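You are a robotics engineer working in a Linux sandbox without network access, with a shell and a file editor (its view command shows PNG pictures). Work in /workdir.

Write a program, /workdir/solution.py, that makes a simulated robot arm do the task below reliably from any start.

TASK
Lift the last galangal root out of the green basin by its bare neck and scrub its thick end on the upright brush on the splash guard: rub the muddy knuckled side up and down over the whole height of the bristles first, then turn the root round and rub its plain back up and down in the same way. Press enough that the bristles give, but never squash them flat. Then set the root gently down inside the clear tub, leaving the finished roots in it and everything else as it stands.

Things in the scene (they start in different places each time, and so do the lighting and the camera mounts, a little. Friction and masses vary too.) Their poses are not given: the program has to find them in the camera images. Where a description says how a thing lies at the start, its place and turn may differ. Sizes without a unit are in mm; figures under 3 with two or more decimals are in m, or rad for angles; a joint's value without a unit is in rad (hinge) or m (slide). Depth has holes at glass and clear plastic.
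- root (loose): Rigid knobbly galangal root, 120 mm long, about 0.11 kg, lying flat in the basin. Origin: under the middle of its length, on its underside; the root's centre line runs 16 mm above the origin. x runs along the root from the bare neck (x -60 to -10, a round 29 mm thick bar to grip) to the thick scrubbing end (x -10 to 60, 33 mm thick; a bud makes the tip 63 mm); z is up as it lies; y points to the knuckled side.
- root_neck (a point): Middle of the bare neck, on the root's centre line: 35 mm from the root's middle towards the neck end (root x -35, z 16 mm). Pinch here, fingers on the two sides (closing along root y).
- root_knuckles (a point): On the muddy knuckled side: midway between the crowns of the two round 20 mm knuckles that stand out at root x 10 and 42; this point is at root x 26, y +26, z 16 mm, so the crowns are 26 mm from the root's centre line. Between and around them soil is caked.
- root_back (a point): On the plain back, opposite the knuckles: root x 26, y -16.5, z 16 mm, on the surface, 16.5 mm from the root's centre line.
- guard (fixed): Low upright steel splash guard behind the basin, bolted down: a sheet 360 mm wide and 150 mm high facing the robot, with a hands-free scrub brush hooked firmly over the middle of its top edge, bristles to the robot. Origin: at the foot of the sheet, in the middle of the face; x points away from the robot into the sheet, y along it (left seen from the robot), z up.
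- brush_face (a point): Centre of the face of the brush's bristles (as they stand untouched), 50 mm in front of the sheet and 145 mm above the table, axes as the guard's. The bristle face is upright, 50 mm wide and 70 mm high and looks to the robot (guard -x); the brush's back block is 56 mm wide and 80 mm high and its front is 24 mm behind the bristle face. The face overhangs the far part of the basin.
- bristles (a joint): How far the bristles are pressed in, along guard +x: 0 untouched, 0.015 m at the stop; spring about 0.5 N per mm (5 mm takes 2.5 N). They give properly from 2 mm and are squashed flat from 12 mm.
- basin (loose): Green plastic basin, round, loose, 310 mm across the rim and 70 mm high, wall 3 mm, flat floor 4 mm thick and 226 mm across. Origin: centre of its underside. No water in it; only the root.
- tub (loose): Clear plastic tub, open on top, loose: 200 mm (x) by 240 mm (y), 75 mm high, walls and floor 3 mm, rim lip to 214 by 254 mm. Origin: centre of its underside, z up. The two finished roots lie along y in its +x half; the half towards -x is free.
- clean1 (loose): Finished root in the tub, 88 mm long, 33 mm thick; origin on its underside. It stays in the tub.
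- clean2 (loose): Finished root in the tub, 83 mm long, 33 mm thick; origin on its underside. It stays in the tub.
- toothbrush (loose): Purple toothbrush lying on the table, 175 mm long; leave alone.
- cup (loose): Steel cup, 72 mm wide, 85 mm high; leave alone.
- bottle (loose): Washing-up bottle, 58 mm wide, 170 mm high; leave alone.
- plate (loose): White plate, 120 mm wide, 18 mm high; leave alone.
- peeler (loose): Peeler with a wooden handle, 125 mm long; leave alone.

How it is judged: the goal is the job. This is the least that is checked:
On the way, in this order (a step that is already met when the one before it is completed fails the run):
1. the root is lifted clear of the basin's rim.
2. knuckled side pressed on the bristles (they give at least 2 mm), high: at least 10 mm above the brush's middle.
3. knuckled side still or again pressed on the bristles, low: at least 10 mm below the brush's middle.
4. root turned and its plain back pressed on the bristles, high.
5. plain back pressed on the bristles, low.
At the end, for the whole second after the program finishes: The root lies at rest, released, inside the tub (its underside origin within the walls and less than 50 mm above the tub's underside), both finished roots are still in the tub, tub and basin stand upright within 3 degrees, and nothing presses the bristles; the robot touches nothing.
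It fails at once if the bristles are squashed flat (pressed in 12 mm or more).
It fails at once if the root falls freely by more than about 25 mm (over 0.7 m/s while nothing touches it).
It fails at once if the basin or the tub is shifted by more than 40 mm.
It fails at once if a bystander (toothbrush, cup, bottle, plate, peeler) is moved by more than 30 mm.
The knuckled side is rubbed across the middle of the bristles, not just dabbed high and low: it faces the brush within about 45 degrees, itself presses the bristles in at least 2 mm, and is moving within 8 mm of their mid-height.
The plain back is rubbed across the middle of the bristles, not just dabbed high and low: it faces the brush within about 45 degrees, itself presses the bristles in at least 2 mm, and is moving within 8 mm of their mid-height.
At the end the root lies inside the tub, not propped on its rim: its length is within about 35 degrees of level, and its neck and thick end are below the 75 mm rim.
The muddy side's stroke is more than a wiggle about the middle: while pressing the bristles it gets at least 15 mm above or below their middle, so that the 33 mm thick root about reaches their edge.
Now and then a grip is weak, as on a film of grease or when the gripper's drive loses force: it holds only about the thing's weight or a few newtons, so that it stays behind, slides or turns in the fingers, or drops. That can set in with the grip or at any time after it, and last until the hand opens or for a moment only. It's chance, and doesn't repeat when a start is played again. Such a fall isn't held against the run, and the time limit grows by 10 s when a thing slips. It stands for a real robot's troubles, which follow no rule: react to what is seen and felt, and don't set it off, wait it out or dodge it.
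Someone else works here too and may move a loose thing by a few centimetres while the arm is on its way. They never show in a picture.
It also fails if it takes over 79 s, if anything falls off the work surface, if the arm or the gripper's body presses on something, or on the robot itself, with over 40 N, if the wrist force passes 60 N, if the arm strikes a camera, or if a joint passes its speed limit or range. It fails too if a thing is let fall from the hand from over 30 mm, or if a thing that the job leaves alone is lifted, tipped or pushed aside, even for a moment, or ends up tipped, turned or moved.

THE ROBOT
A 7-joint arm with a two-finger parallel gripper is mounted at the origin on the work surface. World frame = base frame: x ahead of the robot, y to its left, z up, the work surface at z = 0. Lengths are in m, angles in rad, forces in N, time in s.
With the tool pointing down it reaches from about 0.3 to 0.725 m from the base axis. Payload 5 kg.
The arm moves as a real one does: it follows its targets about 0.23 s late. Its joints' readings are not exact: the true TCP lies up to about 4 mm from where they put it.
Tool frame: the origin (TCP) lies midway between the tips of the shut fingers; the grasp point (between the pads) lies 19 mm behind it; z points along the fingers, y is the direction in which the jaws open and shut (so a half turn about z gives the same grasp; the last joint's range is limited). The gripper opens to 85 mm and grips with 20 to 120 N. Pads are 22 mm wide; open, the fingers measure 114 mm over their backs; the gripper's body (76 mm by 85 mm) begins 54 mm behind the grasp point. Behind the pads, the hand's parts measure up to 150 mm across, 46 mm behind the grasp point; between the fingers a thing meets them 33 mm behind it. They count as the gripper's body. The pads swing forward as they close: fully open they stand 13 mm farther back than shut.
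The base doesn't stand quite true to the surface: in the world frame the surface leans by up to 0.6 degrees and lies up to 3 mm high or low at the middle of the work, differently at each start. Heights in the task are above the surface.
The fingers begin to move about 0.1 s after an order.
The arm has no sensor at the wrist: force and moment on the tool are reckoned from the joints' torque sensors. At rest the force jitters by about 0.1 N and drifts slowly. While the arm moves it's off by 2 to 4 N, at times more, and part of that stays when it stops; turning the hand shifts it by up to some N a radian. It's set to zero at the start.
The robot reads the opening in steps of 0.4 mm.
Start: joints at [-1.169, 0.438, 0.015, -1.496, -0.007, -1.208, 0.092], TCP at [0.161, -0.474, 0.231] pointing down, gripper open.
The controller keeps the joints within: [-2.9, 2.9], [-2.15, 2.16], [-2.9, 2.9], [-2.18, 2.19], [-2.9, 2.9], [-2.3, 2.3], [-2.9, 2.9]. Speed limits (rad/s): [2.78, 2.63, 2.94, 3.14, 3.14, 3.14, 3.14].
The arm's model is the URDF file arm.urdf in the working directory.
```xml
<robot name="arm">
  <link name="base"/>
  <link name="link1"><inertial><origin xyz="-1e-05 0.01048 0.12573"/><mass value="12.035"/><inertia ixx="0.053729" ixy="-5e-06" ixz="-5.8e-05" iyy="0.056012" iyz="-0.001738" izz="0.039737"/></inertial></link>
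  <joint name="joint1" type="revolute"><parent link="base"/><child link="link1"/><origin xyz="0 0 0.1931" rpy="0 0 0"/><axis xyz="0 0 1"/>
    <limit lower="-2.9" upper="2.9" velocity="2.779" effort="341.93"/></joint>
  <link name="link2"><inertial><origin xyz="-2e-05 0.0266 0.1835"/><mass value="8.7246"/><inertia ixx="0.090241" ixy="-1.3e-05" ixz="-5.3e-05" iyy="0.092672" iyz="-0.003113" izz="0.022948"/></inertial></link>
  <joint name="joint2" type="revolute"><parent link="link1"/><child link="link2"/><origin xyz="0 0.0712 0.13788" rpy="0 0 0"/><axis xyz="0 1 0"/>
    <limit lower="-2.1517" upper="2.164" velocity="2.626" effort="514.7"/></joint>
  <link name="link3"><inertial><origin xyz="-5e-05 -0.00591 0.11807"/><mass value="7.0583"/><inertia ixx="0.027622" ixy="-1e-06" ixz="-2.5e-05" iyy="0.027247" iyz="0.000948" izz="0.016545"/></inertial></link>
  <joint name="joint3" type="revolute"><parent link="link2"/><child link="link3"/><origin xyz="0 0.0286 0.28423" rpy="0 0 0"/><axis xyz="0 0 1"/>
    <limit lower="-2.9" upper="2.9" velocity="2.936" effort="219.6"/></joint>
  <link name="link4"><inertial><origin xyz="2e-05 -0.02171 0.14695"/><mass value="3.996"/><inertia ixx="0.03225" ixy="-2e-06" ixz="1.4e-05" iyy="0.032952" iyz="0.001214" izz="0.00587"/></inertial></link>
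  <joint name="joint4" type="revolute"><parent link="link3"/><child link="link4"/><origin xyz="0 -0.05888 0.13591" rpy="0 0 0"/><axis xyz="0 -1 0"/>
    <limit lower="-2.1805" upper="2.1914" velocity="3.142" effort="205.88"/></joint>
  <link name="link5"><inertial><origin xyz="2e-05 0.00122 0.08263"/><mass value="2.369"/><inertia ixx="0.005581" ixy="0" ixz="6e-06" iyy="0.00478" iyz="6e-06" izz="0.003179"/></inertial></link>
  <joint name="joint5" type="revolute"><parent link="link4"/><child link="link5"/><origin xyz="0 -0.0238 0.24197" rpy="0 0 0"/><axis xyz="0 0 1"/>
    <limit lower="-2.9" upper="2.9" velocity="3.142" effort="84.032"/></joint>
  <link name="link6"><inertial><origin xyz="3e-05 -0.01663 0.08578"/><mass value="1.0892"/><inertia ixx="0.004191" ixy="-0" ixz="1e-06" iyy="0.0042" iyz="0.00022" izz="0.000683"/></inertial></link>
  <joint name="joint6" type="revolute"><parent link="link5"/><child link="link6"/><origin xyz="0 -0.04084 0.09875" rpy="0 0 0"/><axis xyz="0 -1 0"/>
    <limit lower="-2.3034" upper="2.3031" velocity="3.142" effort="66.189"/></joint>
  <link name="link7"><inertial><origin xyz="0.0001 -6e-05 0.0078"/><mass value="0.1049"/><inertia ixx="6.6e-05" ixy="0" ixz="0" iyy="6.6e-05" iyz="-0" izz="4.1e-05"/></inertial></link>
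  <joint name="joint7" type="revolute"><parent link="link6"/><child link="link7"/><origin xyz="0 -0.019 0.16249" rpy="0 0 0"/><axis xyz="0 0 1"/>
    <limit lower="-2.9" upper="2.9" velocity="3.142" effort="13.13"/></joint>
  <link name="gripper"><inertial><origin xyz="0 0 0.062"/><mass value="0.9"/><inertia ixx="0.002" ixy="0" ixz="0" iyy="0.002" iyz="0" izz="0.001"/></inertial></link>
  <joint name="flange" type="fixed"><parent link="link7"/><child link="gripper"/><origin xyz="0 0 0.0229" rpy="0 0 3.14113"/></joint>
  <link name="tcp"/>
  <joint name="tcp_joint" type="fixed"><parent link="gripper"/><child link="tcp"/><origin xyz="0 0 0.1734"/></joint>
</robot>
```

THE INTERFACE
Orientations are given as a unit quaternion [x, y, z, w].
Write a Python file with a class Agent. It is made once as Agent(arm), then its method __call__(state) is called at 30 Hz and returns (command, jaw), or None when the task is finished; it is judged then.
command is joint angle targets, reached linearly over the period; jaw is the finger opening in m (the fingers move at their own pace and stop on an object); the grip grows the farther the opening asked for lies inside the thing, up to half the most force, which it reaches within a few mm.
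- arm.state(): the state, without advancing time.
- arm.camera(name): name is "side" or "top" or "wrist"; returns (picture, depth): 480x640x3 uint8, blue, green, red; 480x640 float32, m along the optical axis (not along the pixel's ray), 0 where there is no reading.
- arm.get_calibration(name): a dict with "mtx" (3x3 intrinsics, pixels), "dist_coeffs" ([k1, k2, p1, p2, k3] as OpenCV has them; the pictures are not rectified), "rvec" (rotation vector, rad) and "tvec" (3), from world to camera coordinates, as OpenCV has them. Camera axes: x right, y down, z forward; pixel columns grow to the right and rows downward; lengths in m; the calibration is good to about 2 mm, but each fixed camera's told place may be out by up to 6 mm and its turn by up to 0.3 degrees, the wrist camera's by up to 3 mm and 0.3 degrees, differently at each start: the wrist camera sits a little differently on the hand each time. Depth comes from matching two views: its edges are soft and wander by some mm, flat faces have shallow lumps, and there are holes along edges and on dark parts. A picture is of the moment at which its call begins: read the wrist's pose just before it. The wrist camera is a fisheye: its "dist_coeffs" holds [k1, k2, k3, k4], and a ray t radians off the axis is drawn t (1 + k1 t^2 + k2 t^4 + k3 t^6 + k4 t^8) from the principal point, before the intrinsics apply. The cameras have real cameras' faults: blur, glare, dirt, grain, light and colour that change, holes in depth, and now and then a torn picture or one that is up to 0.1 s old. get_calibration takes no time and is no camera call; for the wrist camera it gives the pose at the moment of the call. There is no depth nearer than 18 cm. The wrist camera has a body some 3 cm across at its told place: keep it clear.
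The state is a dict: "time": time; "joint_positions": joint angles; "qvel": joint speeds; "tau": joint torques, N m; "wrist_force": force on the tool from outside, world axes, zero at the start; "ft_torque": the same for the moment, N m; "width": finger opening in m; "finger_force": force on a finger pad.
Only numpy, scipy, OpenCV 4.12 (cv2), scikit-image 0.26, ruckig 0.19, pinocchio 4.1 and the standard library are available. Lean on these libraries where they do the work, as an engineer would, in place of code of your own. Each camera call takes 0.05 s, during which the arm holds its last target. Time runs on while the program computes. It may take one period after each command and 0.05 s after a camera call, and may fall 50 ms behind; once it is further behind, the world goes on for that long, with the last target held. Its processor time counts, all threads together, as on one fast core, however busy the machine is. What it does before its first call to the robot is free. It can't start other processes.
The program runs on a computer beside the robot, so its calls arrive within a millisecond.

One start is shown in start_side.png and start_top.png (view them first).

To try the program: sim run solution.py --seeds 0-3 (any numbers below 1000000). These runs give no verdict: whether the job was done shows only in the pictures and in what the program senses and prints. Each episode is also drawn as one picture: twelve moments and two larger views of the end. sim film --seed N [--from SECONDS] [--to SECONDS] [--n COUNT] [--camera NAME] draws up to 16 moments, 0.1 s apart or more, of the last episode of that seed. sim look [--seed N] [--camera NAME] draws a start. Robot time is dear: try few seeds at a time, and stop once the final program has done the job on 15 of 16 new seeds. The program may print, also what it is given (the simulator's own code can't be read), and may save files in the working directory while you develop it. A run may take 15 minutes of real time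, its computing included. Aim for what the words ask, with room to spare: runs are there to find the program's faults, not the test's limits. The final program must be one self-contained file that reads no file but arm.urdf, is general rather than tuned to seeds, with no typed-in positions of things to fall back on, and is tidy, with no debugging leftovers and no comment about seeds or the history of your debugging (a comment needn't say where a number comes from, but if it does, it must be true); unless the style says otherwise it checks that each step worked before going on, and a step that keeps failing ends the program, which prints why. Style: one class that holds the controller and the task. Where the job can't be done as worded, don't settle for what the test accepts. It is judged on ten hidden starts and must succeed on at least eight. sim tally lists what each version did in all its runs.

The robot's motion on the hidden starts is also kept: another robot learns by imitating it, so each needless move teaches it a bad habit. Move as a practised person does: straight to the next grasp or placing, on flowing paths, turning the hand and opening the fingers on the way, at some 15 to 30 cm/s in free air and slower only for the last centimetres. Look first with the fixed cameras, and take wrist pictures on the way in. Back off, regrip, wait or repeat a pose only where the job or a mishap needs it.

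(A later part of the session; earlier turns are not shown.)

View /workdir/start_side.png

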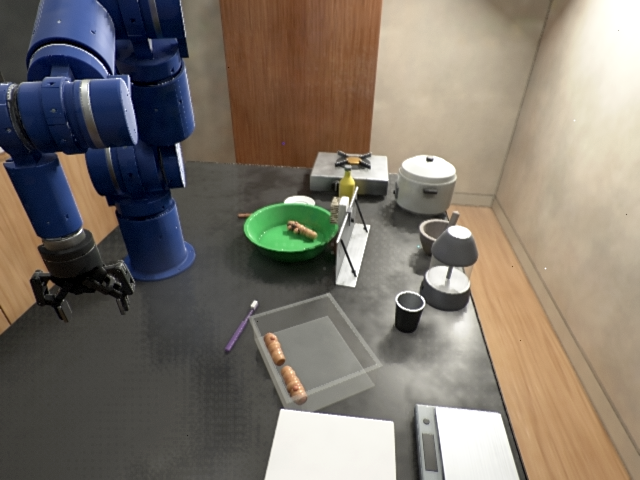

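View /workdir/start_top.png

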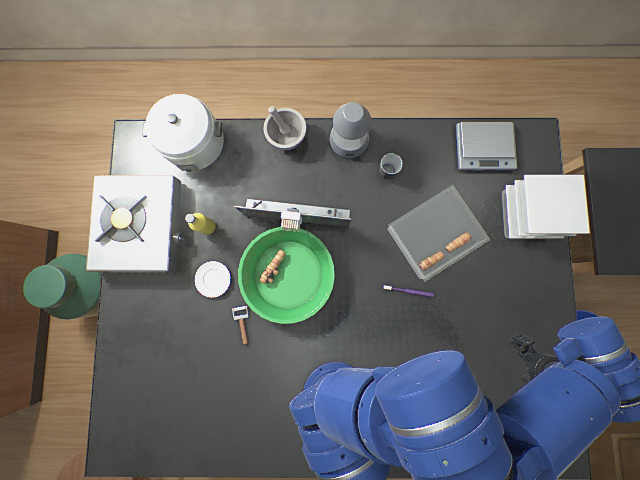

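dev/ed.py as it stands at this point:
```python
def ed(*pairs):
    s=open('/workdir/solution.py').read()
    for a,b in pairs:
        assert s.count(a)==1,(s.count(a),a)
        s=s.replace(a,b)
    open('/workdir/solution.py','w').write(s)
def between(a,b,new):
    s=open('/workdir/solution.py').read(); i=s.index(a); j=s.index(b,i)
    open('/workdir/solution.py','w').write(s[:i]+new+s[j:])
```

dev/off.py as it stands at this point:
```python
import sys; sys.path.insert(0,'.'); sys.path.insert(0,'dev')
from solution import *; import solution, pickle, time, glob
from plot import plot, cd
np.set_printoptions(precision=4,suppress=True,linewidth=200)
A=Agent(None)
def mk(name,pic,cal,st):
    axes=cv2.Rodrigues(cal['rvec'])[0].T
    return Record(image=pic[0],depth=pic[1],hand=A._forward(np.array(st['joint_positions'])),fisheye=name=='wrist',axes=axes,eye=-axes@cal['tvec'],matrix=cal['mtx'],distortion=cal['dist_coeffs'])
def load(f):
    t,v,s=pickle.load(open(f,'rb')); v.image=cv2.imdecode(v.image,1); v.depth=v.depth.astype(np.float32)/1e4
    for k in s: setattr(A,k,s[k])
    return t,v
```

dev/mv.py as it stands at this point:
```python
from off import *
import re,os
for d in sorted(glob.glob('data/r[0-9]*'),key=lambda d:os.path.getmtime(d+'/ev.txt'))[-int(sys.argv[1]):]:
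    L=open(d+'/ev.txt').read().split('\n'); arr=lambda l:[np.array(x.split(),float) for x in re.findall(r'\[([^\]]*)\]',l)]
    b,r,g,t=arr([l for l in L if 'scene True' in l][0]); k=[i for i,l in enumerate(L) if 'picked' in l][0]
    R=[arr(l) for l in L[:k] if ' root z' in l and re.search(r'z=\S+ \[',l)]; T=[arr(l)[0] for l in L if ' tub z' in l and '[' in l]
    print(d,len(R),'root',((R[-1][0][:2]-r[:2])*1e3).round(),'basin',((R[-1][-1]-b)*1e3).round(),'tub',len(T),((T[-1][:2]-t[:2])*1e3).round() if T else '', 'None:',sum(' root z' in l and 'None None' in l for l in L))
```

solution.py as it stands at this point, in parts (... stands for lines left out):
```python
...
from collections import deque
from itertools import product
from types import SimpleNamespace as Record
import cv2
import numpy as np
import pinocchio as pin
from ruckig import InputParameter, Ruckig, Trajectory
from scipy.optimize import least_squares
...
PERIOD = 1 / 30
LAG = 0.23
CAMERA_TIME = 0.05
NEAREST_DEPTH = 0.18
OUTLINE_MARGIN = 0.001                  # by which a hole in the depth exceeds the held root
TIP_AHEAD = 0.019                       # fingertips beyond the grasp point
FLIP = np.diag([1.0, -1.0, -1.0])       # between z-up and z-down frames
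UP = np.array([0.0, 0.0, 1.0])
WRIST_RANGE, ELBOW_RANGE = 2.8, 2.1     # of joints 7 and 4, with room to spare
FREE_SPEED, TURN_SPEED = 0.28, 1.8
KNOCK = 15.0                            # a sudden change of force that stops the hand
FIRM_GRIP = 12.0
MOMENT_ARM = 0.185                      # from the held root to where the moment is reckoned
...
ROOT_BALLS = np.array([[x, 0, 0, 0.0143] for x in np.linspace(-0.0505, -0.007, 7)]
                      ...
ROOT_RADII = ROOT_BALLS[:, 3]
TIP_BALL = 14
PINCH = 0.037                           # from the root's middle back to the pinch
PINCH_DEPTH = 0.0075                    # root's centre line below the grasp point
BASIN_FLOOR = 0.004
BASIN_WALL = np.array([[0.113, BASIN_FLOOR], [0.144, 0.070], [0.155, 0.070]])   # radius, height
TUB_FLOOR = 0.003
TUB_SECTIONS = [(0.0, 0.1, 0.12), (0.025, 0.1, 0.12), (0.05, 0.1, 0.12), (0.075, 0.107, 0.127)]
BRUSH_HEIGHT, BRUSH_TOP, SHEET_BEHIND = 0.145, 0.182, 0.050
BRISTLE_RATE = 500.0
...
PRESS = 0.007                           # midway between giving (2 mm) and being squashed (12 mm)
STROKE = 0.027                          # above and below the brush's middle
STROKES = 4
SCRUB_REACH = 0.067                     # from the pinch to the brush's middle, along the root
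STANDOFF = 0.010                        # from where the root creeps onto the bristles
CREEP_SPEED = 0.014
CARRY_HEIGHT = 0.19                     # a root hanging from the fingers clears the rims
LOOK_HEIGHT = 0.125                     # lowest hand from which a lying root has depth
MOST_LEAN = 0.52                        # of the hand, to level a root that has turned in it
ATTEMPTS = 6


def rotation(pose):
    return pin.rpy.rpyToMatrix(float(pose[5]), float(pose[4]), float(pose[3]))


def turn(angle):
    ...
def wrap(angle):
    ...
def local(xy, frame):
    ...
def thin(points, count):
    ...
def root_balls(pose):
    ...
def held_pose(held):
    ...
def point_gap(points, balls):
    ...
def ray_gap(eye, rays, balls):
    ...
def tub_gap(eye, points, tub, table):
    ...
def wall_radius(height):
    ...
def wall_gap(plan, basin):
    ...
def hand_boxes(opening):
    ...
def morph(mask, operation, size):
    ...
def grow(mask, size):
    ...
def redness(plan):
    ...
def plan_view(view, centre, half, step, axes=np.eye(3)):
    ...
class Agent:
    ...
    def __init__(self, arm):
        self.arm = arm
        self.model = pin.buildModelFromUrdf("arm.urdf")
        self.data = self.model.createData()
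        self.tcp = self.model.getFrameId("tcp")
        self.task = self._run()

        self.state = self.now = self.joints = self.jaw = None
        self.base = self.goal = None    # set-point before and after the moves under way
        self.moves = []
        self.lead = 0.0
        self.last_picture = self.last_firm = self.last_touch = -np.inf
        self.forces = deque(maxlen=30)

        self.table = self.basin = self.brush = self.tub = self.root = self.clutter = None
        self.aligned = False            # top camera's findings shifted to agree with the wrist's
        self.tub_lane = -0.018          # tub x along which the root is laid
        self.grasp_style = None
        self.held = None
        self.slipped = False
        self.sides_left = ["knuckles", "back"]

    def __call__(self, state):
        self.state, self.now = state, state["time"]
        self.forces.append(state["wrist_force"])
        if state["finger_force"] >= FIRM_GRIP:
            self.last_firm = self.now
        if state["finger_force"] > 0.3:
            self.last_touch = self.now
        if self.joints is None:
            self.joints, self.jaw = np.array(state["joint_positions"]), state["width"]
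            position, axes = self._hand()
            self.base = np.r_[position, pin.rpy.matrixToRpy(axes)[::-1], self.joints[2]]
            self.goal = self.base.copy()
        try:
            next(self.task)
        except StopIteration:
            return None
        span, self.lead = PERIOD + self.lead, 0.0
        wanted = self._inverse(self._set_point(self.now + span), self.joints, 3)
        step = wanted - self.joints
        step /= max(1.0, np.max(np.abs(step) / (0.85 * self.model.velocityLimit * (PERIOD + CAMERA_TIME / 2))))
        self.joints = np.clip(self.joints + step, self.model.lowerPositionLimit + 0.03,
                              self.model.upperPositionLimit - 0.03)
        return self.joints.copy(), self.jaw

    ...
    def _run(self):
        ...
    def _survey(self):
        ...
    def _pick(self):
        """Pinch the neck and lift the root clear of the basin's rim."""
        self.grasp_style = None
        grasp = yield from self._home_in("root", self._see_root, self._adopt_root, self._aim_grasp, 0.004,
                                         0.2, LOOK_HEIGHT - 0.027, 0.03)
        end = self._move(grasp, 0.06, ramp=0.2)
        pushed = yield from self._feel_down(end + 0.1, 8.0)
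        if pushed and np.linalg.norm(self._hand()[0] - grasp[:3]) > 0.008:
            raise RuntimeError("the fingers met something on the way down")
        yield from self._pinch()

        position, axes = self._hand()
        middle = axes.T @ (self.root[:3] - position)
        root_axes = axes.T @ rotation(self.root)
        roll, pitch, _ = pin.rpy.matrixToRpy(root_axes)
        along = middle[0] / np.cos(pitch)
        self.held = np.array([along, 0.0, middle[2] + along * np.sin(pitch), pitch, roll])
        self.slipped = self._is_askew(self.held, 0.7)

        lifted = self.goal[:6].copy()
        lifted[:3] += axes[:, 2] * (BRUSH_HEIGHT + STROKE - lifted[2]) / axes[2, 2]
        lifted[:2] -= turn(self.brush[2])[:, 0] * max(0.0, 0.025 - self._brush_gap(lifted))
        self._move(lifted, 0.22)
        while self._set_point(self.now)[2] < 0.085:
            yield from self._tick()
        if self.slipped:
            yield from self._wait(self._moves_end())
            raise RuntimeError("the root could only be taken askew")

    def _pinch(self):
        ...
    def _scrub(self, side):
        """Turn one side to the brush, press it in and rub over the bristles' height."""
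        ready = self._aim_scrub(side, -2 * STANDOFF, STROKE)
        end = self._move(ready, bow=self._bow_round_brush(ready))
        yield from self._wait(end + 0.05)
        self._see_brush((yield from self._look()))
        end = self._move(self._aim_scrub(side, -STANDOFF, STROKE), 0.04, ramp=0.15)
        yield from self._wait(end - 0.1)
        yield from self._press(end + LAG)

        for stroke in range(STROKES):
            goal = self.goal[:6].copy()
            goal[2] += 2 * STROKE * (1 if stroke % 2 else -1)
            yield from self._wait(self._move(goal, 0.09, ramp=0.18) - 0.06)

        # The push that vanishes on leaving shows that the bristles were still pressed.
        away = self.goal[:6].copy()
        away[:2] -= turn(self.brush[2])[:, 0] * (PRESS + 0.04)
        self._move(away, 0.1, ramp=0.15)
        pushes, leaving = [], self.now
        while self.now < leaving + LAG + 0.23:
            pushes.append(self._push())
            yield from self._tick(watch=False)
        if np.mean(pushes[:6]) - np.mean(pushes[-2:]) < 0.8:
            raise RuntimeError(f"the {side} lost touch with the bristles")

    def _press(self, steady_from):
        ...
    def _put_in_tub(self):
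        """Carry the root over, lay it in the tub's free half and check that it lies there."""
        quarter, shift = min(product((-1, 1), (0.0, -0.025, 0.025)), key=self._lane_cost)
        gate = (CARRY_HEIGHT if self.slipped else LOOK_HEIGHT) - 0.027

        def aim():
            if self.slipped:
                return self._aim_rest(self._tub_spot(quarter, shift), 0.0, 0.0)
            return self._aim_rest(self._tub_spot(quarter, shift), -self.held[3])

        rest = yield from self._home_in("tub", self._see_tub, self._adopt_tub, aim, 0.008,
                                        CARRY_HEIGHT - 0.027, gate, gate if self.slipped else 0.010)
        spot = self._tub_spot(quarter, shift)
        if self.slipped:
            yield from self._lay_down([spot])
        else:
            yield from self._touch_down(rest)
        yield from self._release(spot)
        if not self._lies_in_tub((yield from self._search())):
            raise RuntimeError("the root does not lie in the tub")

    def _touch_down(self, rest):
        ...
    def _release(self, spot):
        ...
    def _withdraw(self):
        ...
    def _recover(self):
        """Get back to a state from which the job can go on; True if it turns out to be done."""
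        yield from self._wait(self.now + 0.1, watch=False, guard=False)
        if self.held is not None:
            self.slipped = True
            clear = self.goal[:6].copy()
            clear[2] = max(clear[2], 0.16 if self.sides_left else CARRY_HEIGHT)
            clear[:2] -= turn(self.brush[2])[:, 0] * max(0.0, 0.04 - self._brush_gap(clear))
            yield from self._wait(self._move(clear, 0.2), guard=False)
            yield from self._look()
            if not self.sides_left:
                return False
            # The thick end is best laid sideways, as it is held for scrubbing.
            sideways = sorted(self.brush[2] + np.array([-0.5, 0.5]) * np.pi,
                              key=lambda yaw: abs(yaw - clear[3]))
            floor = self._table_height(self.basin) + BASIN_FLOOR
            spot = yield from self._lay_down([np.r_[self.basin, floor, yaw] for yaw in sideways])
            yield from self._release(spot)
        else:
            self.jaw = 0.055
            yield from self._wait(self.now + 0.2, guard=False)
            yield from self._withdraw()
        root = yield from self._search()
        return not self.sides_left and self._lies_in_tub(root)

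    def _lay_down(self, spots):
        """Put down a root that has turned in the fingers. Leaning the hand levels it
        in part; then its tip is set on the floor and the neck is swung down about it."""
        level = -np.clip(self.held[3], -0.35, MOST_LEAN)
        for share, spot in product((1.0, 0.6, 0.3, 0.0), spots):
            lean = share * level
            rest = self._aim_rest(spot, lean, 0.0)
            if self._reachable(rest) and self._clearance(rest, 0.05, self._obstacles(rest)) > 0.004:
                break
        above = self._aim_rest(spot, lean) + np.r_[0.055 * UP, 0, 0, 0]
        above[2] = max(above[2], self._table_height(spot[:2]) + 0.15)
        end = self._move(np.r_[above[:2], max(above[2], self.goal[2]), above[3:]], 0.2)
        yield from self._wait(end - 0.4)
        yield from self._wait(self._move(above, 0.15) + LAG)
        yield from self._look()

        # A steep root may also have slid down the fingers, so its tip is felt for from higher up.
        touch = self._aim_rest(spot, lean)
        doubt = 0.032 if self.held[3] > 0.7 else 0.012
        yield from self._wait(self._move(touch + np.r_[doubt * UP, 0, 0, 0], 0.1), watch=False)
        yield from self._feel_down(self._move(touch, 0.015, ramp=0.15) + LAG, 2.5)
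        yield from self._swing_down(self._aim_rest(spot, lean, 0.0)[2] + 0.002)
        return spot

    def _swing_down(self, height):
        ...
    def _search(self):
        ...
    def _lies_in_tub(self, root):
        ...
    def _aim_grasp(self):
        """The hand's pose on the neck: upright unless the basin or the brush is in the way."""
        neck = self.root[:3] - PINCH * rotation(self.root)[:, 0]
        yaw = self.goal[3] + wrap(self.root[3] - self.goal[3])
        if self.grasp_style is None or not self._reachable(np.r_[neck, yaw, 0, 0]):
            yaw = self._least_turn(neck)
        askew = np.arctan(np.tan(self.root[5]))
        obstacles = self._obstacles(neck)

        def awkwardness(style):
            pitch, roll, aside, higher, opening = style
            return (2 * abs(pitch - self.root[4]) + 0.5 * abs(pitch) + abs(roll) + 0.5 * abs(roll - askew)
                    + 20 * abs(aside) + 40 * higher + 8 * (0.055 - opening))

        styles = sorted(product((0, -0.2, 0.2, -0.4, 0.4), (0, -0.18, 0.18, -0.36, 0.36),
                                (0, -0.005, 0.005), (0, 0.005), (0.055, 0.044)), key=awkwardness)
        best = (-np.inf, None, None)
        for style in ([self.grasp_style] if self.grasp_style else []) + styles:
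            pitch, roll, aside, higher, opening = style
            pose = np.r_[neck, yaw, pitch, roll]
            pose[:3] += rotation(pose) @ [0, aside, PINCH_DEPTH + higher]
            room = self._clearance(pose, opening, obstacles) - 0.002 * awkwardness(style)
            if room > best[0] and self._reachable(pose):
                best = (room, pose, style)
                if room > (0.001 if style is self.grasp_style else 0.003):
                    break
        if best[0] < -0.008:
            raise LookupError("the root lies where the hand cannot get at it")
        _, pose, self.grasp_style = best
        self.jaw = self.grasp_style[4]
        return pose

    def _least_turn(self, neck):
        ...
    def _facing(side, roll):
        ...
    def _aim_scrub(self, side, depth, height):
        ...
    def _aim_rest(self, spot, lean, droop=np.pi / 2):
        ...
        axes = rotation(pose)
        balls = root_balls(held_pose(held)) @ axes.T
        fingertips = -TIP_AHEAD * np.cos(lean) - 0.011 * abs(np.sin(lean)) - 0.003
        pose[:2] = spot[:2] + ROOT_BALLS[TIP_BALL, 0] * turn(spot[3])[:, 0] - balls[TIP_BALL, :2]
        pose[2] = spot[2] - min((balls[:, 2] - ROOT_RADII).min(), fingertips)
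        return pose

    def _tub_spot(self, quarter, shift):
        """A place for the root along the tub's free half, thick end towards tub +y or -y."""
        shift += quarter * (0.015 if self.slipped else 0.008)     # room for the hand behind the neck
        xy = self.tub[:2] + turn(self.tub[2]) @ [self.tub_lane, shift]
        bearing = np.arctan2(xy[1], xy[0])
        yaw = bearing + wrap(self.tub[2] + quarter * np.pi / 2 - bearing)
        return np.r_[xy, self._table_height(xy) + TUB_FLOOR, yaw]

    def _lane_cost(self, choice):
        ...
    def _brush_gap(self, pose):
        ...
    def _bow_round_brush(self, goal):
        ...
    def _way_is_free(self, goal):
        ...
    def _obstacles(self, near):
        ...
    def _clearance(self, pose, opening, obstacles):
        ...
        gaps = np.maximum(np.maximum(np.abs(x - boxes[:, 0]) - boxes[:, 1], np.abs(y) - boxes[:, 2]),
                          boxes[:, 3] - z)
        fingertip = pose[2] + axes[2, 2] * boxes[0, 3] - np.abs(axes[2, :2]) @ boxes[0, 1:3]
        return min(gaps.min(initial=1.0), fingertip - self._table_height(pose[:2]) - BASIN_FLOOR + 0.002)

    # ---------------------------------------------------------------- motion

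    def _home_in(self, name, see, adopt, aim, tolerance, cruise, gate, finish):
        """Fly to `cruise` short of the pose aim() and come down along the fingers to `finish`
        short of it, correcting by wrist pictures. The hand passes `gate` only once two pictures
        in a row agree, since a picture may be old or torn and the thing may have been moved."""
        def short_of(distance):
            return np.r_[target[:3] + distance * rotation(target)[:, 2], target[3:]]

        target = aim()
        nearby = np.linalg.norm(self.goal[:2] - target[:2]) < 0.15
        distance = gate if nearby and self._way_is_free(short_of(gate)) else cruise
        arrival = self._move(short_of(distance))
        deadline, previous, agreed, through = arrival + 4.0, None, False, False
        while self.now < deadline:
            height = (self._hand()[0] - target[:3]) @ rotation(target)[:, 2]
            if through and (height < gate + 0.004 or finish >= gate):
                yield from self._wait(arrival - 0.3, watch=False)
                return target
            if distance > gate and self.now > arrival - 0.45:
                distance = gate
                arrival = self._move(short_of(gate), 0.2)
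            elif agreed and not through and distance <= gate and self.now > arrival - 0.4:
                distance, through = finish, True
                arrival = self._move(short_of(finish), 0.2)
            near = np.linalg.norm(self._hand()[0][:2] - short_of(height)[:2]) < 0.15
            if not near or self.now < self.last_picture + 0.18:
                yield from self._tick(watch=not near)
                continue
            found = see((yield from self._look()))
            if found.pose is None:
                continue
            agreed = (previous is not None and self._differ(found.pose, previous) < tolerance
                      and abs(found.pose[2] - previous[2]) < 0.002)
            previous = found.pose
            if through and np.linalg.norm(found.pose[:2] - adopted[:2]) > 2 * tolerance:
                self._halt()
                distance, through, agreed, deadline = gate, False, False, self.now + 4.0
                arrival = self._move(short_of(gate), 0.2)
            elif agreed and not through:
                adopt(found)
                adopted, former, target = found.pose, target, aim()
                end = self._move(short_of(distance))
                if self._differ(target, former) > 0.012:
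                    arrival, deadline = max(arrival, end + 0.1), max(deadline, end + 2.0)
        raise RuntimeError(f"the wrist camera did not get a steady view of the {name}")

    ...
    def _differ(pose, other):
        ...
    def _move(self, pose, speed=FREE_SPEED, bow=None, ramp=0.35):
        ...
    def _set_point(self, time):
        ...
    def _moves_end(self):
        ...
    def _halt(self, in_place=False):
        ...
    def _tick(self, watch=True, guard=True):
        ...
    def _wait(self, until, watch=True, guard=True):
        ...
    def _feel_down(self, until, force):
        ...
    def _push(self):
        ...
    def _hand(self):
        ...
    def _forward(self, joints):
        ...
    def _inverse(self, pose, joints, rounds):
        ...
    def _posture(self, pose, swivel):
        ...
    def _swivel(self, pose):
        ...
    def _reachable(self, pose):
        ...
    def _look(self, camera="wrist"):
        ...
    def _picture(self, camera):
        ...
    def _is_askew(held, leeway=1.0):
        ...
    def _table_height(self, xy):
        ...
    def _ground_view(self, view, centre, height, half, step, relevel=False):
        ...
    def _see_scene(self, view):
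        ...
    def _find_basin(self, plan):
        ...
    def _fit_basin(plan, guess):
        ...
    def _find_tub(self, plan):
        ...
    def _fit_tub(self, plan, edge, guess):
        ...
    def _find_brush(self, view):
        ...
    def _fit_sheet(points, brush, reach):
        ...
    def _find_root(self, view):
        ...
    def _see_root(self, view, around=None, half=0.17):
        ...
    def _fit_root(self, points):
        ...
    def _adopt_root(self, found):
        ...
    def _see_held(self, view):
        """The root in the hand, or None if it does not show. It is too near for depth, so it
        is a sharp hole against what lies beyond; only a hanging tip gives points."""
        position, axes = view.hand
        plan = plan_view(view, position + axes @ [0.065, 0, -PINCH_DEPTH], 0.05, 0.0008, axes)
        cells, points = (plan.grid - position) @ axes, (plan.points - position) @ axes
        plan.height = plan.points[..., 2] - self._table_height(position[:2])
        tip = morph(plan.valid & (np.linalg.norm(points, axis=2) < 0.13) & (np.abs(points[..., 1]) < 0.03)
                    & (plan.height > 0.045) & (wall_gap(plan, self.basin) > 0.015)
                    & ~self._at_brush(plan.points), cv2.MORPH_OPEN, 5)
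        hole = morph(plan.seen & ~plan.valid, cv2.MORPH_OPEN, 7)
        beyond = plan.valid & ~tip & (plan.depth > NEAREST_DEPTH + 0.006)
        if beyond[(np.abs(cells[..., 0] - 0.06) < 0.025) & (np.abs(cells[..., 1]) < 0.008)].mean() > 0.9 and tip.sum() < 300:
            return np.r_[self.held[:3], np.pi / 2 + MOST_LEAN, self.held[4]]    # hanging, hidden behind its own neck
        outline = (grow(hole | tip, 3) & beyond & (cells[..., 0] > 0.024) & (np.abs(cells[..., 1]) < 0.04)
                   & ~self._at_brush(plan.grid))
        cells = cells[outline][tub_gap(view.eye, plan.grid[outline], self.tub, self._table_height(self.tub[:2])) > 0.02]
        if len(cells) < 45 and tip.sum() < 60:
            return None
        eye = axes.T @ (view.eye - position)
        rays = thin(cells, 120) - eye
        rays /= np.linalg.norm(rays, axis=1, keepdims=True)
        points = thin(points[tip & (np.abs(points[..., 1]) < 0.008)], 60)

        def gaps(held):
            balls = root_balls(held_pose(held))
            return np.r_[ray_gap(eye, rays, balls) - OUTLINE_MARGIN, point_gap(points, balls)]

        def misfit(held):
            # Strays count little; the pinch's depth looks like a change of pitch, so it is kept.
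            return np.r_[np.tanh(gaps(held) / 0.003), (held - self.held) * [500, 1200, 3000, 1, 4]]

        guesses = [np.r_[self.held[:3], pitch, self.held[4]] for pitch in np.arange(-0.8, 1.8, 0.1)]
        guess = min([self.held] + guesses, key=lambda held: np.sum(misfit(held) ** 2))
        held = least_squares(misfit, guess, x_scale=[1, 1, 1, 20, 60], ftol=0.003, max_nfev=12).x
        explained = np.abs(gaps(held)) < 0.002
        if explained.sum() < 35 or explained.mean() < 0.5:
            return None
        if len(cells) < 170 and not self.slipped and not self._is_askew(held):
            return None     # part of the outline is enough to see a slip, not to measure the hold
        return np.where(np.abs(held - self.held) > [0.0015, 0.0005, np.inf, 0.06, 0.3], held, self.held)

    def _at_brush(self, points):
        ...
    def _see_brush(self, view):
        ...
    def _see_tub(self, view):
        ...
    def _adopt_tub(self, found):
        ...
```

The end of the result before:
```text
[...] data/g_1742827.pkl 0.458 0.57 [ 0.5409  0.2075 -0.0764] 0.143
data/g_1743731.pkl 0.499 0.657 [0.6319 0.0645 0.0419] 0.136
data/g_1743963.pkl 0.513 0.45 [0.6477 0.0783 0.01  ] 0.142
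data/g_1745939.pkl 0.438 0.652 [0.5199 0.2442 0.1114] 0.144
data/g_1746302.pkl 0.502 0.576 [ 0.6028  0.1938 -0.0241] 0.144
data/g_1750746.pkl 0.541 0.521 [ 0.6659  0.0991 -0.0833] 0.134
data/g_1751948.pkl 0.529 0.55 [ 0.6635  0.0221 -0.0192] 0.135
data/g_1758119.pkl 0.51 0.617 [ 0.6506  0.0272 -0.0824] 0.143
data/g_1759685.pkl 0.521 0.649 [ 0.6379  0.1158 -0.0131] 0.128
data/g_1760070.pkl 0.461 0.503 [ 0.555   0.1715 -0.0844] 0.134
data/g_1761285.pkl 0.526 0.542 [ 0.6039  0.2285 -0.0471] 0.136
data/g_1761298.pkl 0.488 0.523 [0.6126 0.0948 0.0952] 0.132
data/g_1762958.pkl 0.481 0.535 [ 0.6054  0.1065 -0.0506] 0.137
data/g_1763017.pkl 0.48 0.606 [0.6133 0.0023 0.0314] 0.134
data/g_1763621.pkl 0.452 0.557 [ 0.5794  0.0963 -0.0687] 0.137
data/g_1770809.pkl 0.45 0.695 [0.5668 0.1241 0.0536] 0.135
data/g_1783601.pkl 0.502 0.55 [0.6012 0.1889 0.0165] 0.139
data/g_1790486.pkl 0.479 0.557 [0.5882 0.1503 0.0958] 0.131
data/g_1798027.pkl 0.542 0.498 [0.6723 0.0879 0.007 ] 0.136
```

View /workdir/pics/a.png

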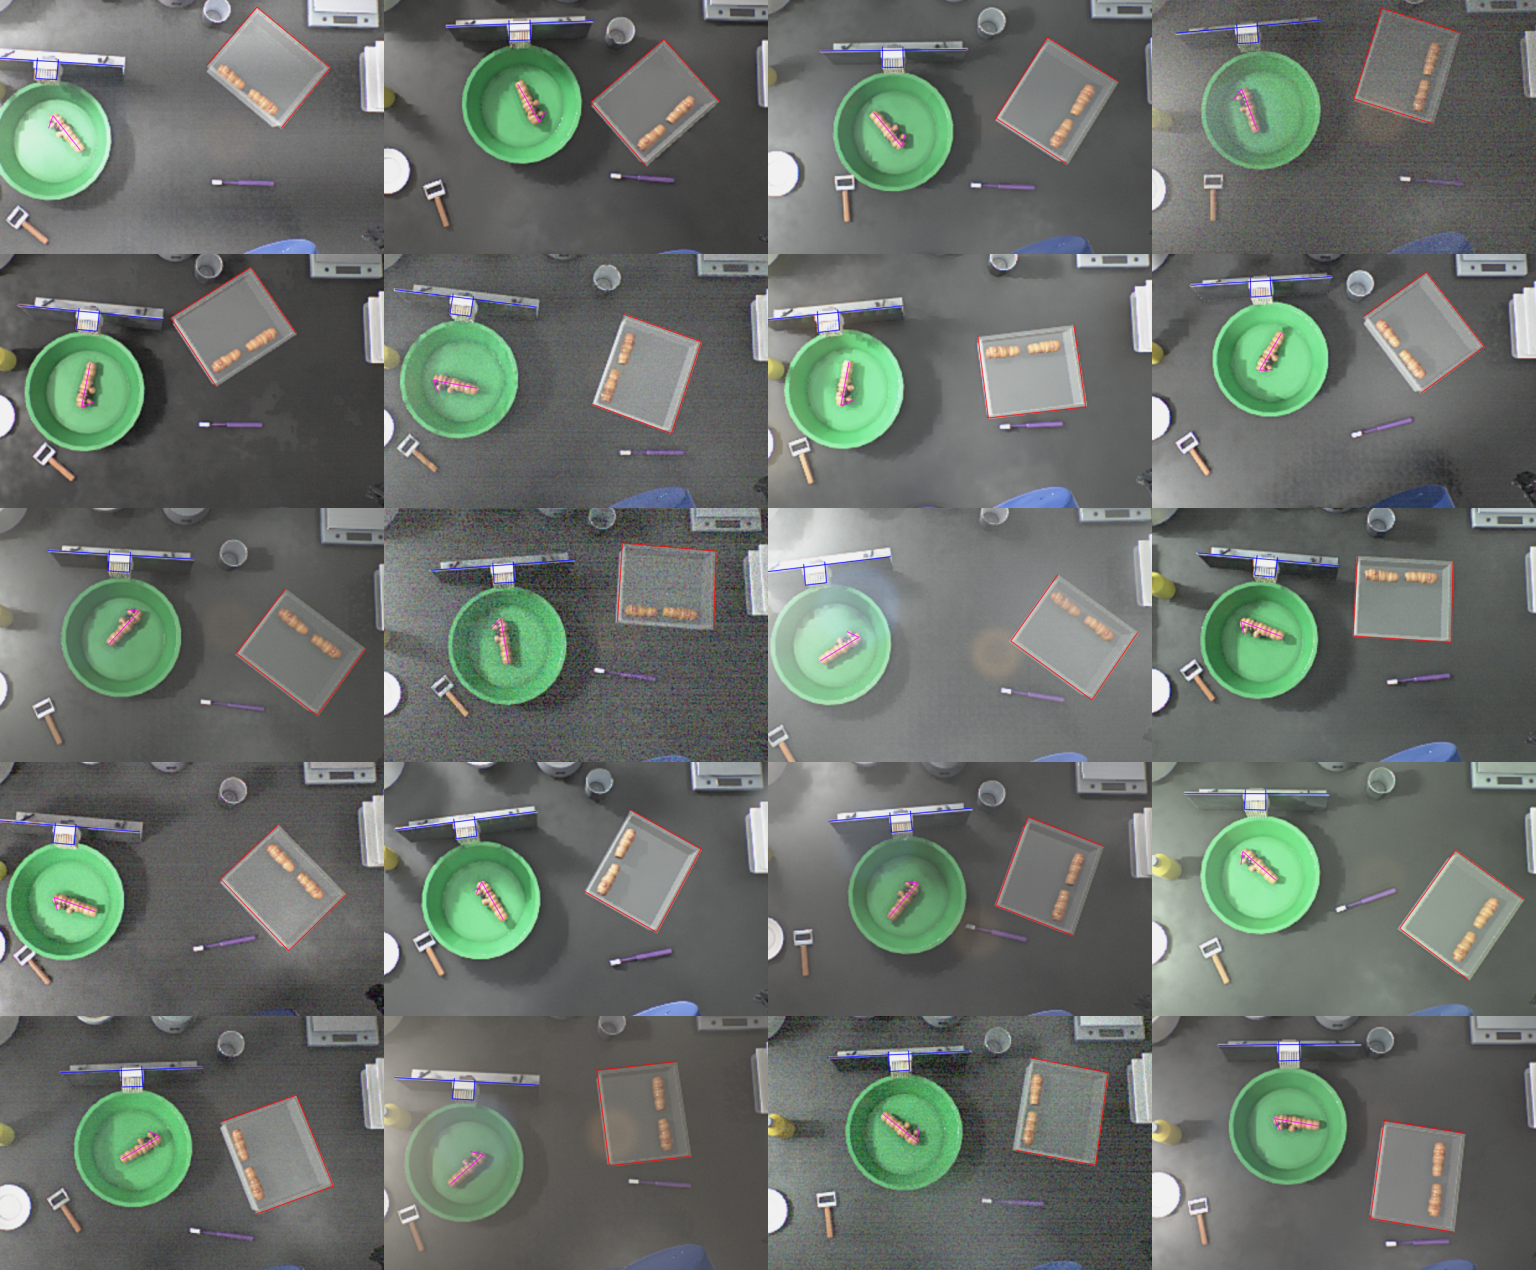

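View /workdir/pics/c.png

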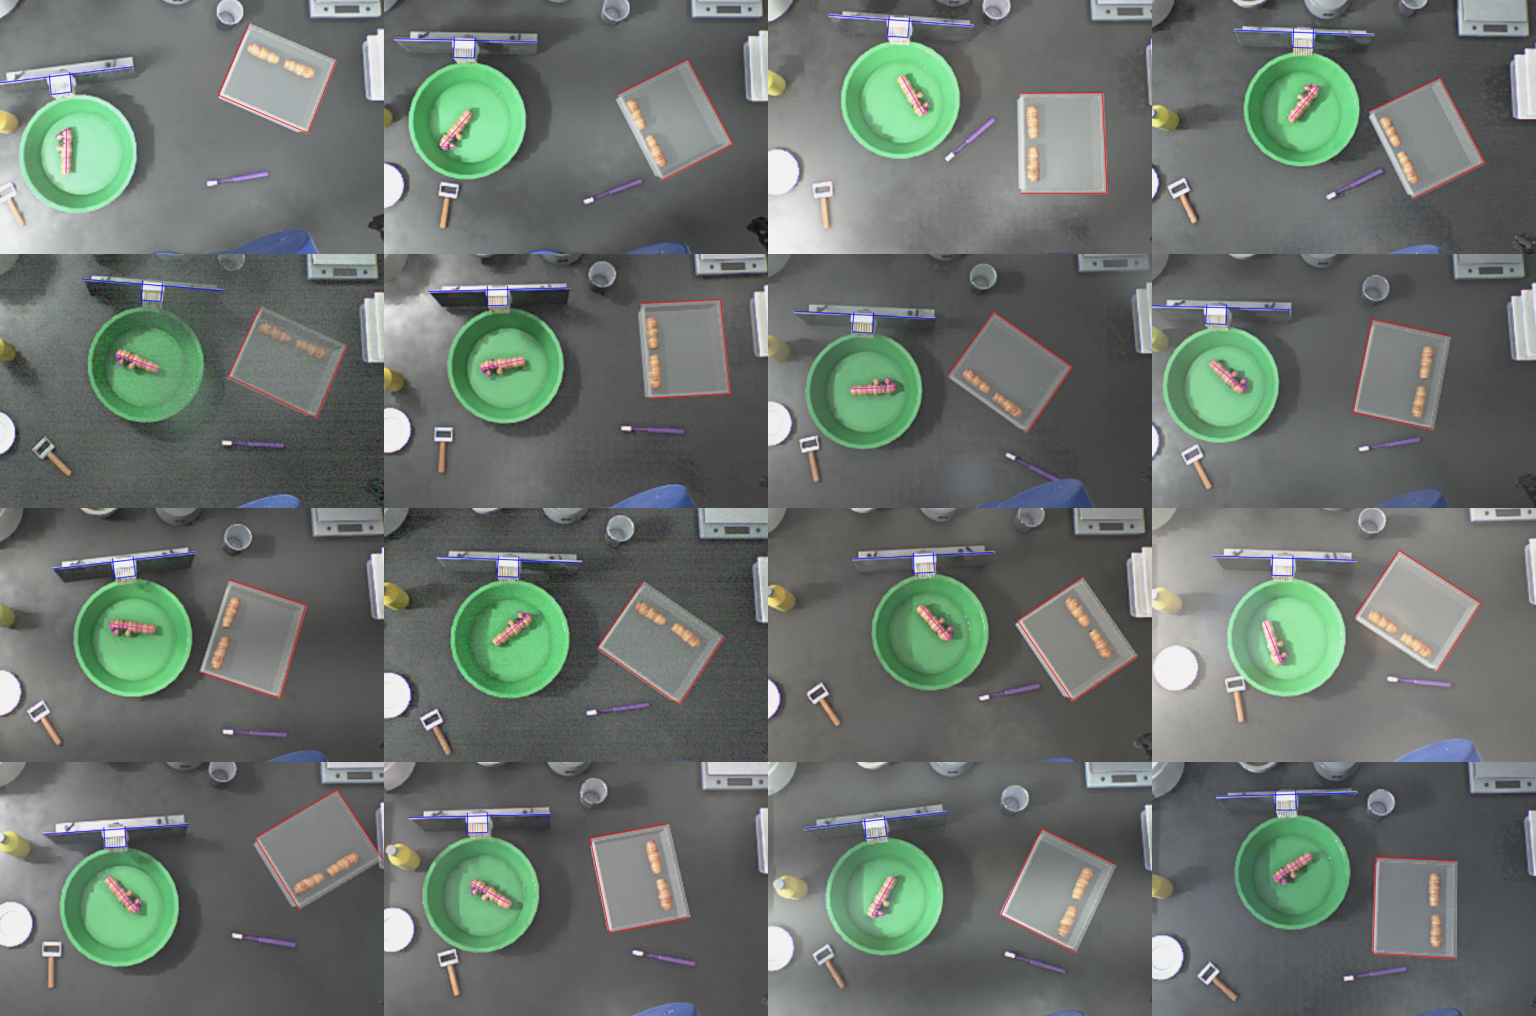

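```bash
cd /workdir; cat > dev/e10.py <<'E'
from ed import *
ed(("""        yield from self._wait(end - 0.1)
        yield from self._press""","""        yield from self._wait(self.now + 0.15)
        self._see_brush((yield from self._look()))      # the first picture may have been an old one
        poised = self._aim_scrub(side, -STANDOFF, STROKE)
        if self._differ(poised, self.goal) > 0.002:
            end = max(end, self._move(poised, 0.04, ramp=0.15))
        yield from self._wait(end - 0.1, watch=False)
        yield from self._press"""),
("""        span, self.lead = PERIOD + self.lead, 0.0
        wanted = self._inverse(self._set_point(self.now + span), self.joints, 3)
        step = wanted - self.joints
        step /= max(1.0, np.max(np.abs(step) / (0.85 * self.model.velocityLimit * (PERIOD + CAMERA_TIME / 2))))
""","""        due, self.lead = self.now + PERIOD + self.lead, 0.0
        span, self.due = np.clip(due - self.due, PERIOD, PERIOD + CAMERA_TIME), due
        step = self._inverse(self._set_point(due), self.joints, 3) - self.joints
        step /= max(1.0, np.max(np.abs(step) / (0.8 * self.model.velocityLimit * span)))
"""),
("        self.lead = 0.0\n        self.last_picture","        self.due = self.lead = 0.0      # time of the last set-point; how far the next runs ahead\n        self.last_picture"),
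("0.28, 1.8","0.28, 1.9"),
("            clear[2] = max(clear[2], 0.16 if self.sides_left else CARRY_HEIGHT)\n","            clear[2] = max(clear[2], self._safe_height())\n"),
("""        gate = (CARRY_HEIGHT if self.slipped else LOOK_HEIGHT) - 0.027
""","""        cruise = max(CARRY_HEIGHT, self._safe_height()) - RESTING_HEIGHT
        gate = cruise if self.slipped else LOOK_HEIGHT - RESTING_HEIGHT
"""),
("CARRY_HEIGHT - 0.027, gate,","cruise, gate,"),("LOOK_HEIGHT - 0.027","LOOK_HEIGHT - RESTING_HEIGHT"),
("LOOK_HEIGHT = 0.125 ","RESTING_HEIGHT = 0.027                  # of the hand on a lying root\nLOOK_HEIGHT = 0.125 "),
("    def _tub_spot",'''    def _safe_height(self):
        """The hand's height at which the root, however it hangs, passes over the rims."""
        hang = (ROOT_RADII - root_balls(held_pose(self.held))[:, 2]).max()
        return max(0.15, 0.085 + hang + SLIDE * (self.held[3] > STEEP))

    def _tub_spot'''),
("ATTEMPTS = 6","STEEP, SLIDE = 0.7, 0.032               # a root that droops so far may have slid down by so much\nATTEMPTS = 6"),
("""        # A steep root may also have slid down the fingers, so its tip is felt for from higher up.
""",""),("doubt = 0.032 if self.held[3] > 0.7 else 0.012","doubt = SLIDE if self.held[3] > STEEP else 0.012"),
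("product((0, -0.2, 0.2, -0.4, 0.4), (0, -0.18","product((0, -0.11, 0.11, -0.25, 0.25, -0.4, 0.4), (0, -0.18"),
("for style in ([self.grasp_style] if self.grasp_style else []) + styles:","for style in [styles[0], self.grasp_style or styles[0]] + styles[1:]:"),
("if room > (0.001 if style is self.grasp_style else 0.003):","if room > (0.001 if style == self.grasp_style else 0.003):"),
("""        if beyond[(np.abs(cells[..., 0] - 0.06) < 0.025) & (np.abs(cells[..., 1]) < 0.008)].mean() > 0.9 and tip.sum() < 300:
            return np.r_[self.held[:3], np.pi / 2 + MOST_LEAN, self.held[4]]    # hanging, hidden behind its own neck
""","""        thick_end = (np.abs(cells[..., :2] - [0.06, 0]) < [0.025, 0.008]).all(2)
        if beyond[thick_end].mean() > 0.9 and tip.sum() < 300:      # hanging, hidden behind its own neck
            return np.r_[self.held[:3], np.pi / 2 + MOST_LEAN, self.held[4]]
"""),
)
E
cd dev; python e10.py; cd ..; cat > dev/t18.py <<'E'
from off import *
from collections import Counter
rng=np.random.default_rng(0); C=Counter(); worst=0; A.now=0; bad=0; tm=0; sides=[]; gaps=[]
for f in sorted(glob.glob('data/g_*')):
    d=pickle.load(open(f,'rb')); v=mk('top',d['top'][0],d['top_cal'],d['state']); A._see_scene(v)
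    p=A._ground_view(v,A.tub[:2],.02,.15,.003); L=local(p.points[(p.height>.015)&(p.height<.045)][:,:2],A.tub); sides.append(np.median(L[(abs(L)<[.09,.11]).all(1),0]))
    for k in range(12):
        if k: a=rng.uniform(0,7); A.root[:2]=A.basin+.055*np.sqrt(rng.uniform())*np.array([np.cos(a),np.sin(a)]); A.root[3]=rng.uniform(0,6.28)
        A.goal=np.array([.16,-.47,.25,-1.245,0,0,0]); A.grasp_style=None; t=time.time(); g=A._aim_grasp(); tm=max(tm,time.time()-t); C[A.grasp_style]+=1
        A.held=np.array([.037,0,-.008,0,0]); A.goal=np.r_[g[:2],.17,g[3:],0]; A.goal[:2]-=turn(A.brush[2])[:,0]*max(0,.025-A._brush_gap(A.goal[:6]))
        r=A._aim_scrub('knuckles',-.02,STROKE); b=A._bow_round_brush(r); P=[A.goal[:6]+s*(r-A.goal[:6])+np.sin(np.pi*s)*np.r_[b,0,0,0] for s in np.linspace(0,1,30)]
        gaps.append((np.linalg.norm(b),min(A._brush_gap(p) for p in P),min(np.linalg.norm(p[:2]) for p in P),min(A._clearance(p,.029,A._obstacles(p)) for p in P[::3])))
    for s in('knuckles','back'):
        for h in (STROKE,-STROKE):
            p=A._aim_scrub(s,PRESS,h); bad+=not A._reachable(p)
    print('%.3f'%A._clearance(p,.029,A._obstacles(p)),end=' ')
    A.goal=np.r_[p,0]; q=min(product((-1,1),(0.,-.025,.025)),key=A._lane_cost); p=A._aim_rest(A._tub_spot(*q),0.)
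    if not all(A._reachable(p+np.r_[0,0,z,0,0,0]) for z in(0,.165)): print('tub unreachable',p)
print(); print(C,'max time',tm,'bad',bad,'clean side',min(sides)); g=np.array(gaps); print(g.min(0),g.max(0))
E
python dev/t18.py; cat > dev/t19.py <<'E'
from off import *
pg=solution.point_gap; out=[]; f0=A._fit_root
def spy(p):
    r=f0(p)
    if r is not None: out.append(np.sqrt(np.mean(np.minimum(abs(pg(p,root_balls(r))),.005)**2)))
    return r
A._fit_root=spy
for d in glob.glob('data/r[0-9]*'):
    for f in sorted(glob.glob(d+'/v*'))[1:6]:
        t,v=load(f)
        if A.held is None: A._see_root(v)
print(len(out),np.percentile(out,[0,50,90,100]))
E
python dev/t19.py
```

```text
0.001 0.001 0.001 0.001 0.001 0.001 0.001 0.001 0.001 0.001 0.001 0.001 0.001 0.001 0.001 0.001 0.001 0.001 0.001 0.001 0.001 0.001 0.001 0.001 0.001 0.001 0.001 0.001 0.001 0.001 0.001 0.001 0.001 0.001 0.001 0.001 
Counter({(0, 0, 0, 0, 0.055): 410, (0, 0, 0, 0, 0.044): 8, (0.11, 0, 0, 0, 0.055): 4, (0.11, 0, 0.005, 0, 0.055): 3, (0, 0, -0.005, 0, 0.055): 3, (0, 0, 0.005, 0, 0.055): 2, (0.25, 0, 0, 0, 0.055): 1, (0.11, 0, 0, 0, 0.044): 1}) max time 0.0311431884765625 bad 0 clean side 0.058986026087687604
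[0.     0.0178 0.3575 0.0146] [0.1015 0.02   0.6042 0.0386]
64 [0.001  0.0012 0.0013 0.0016]
```

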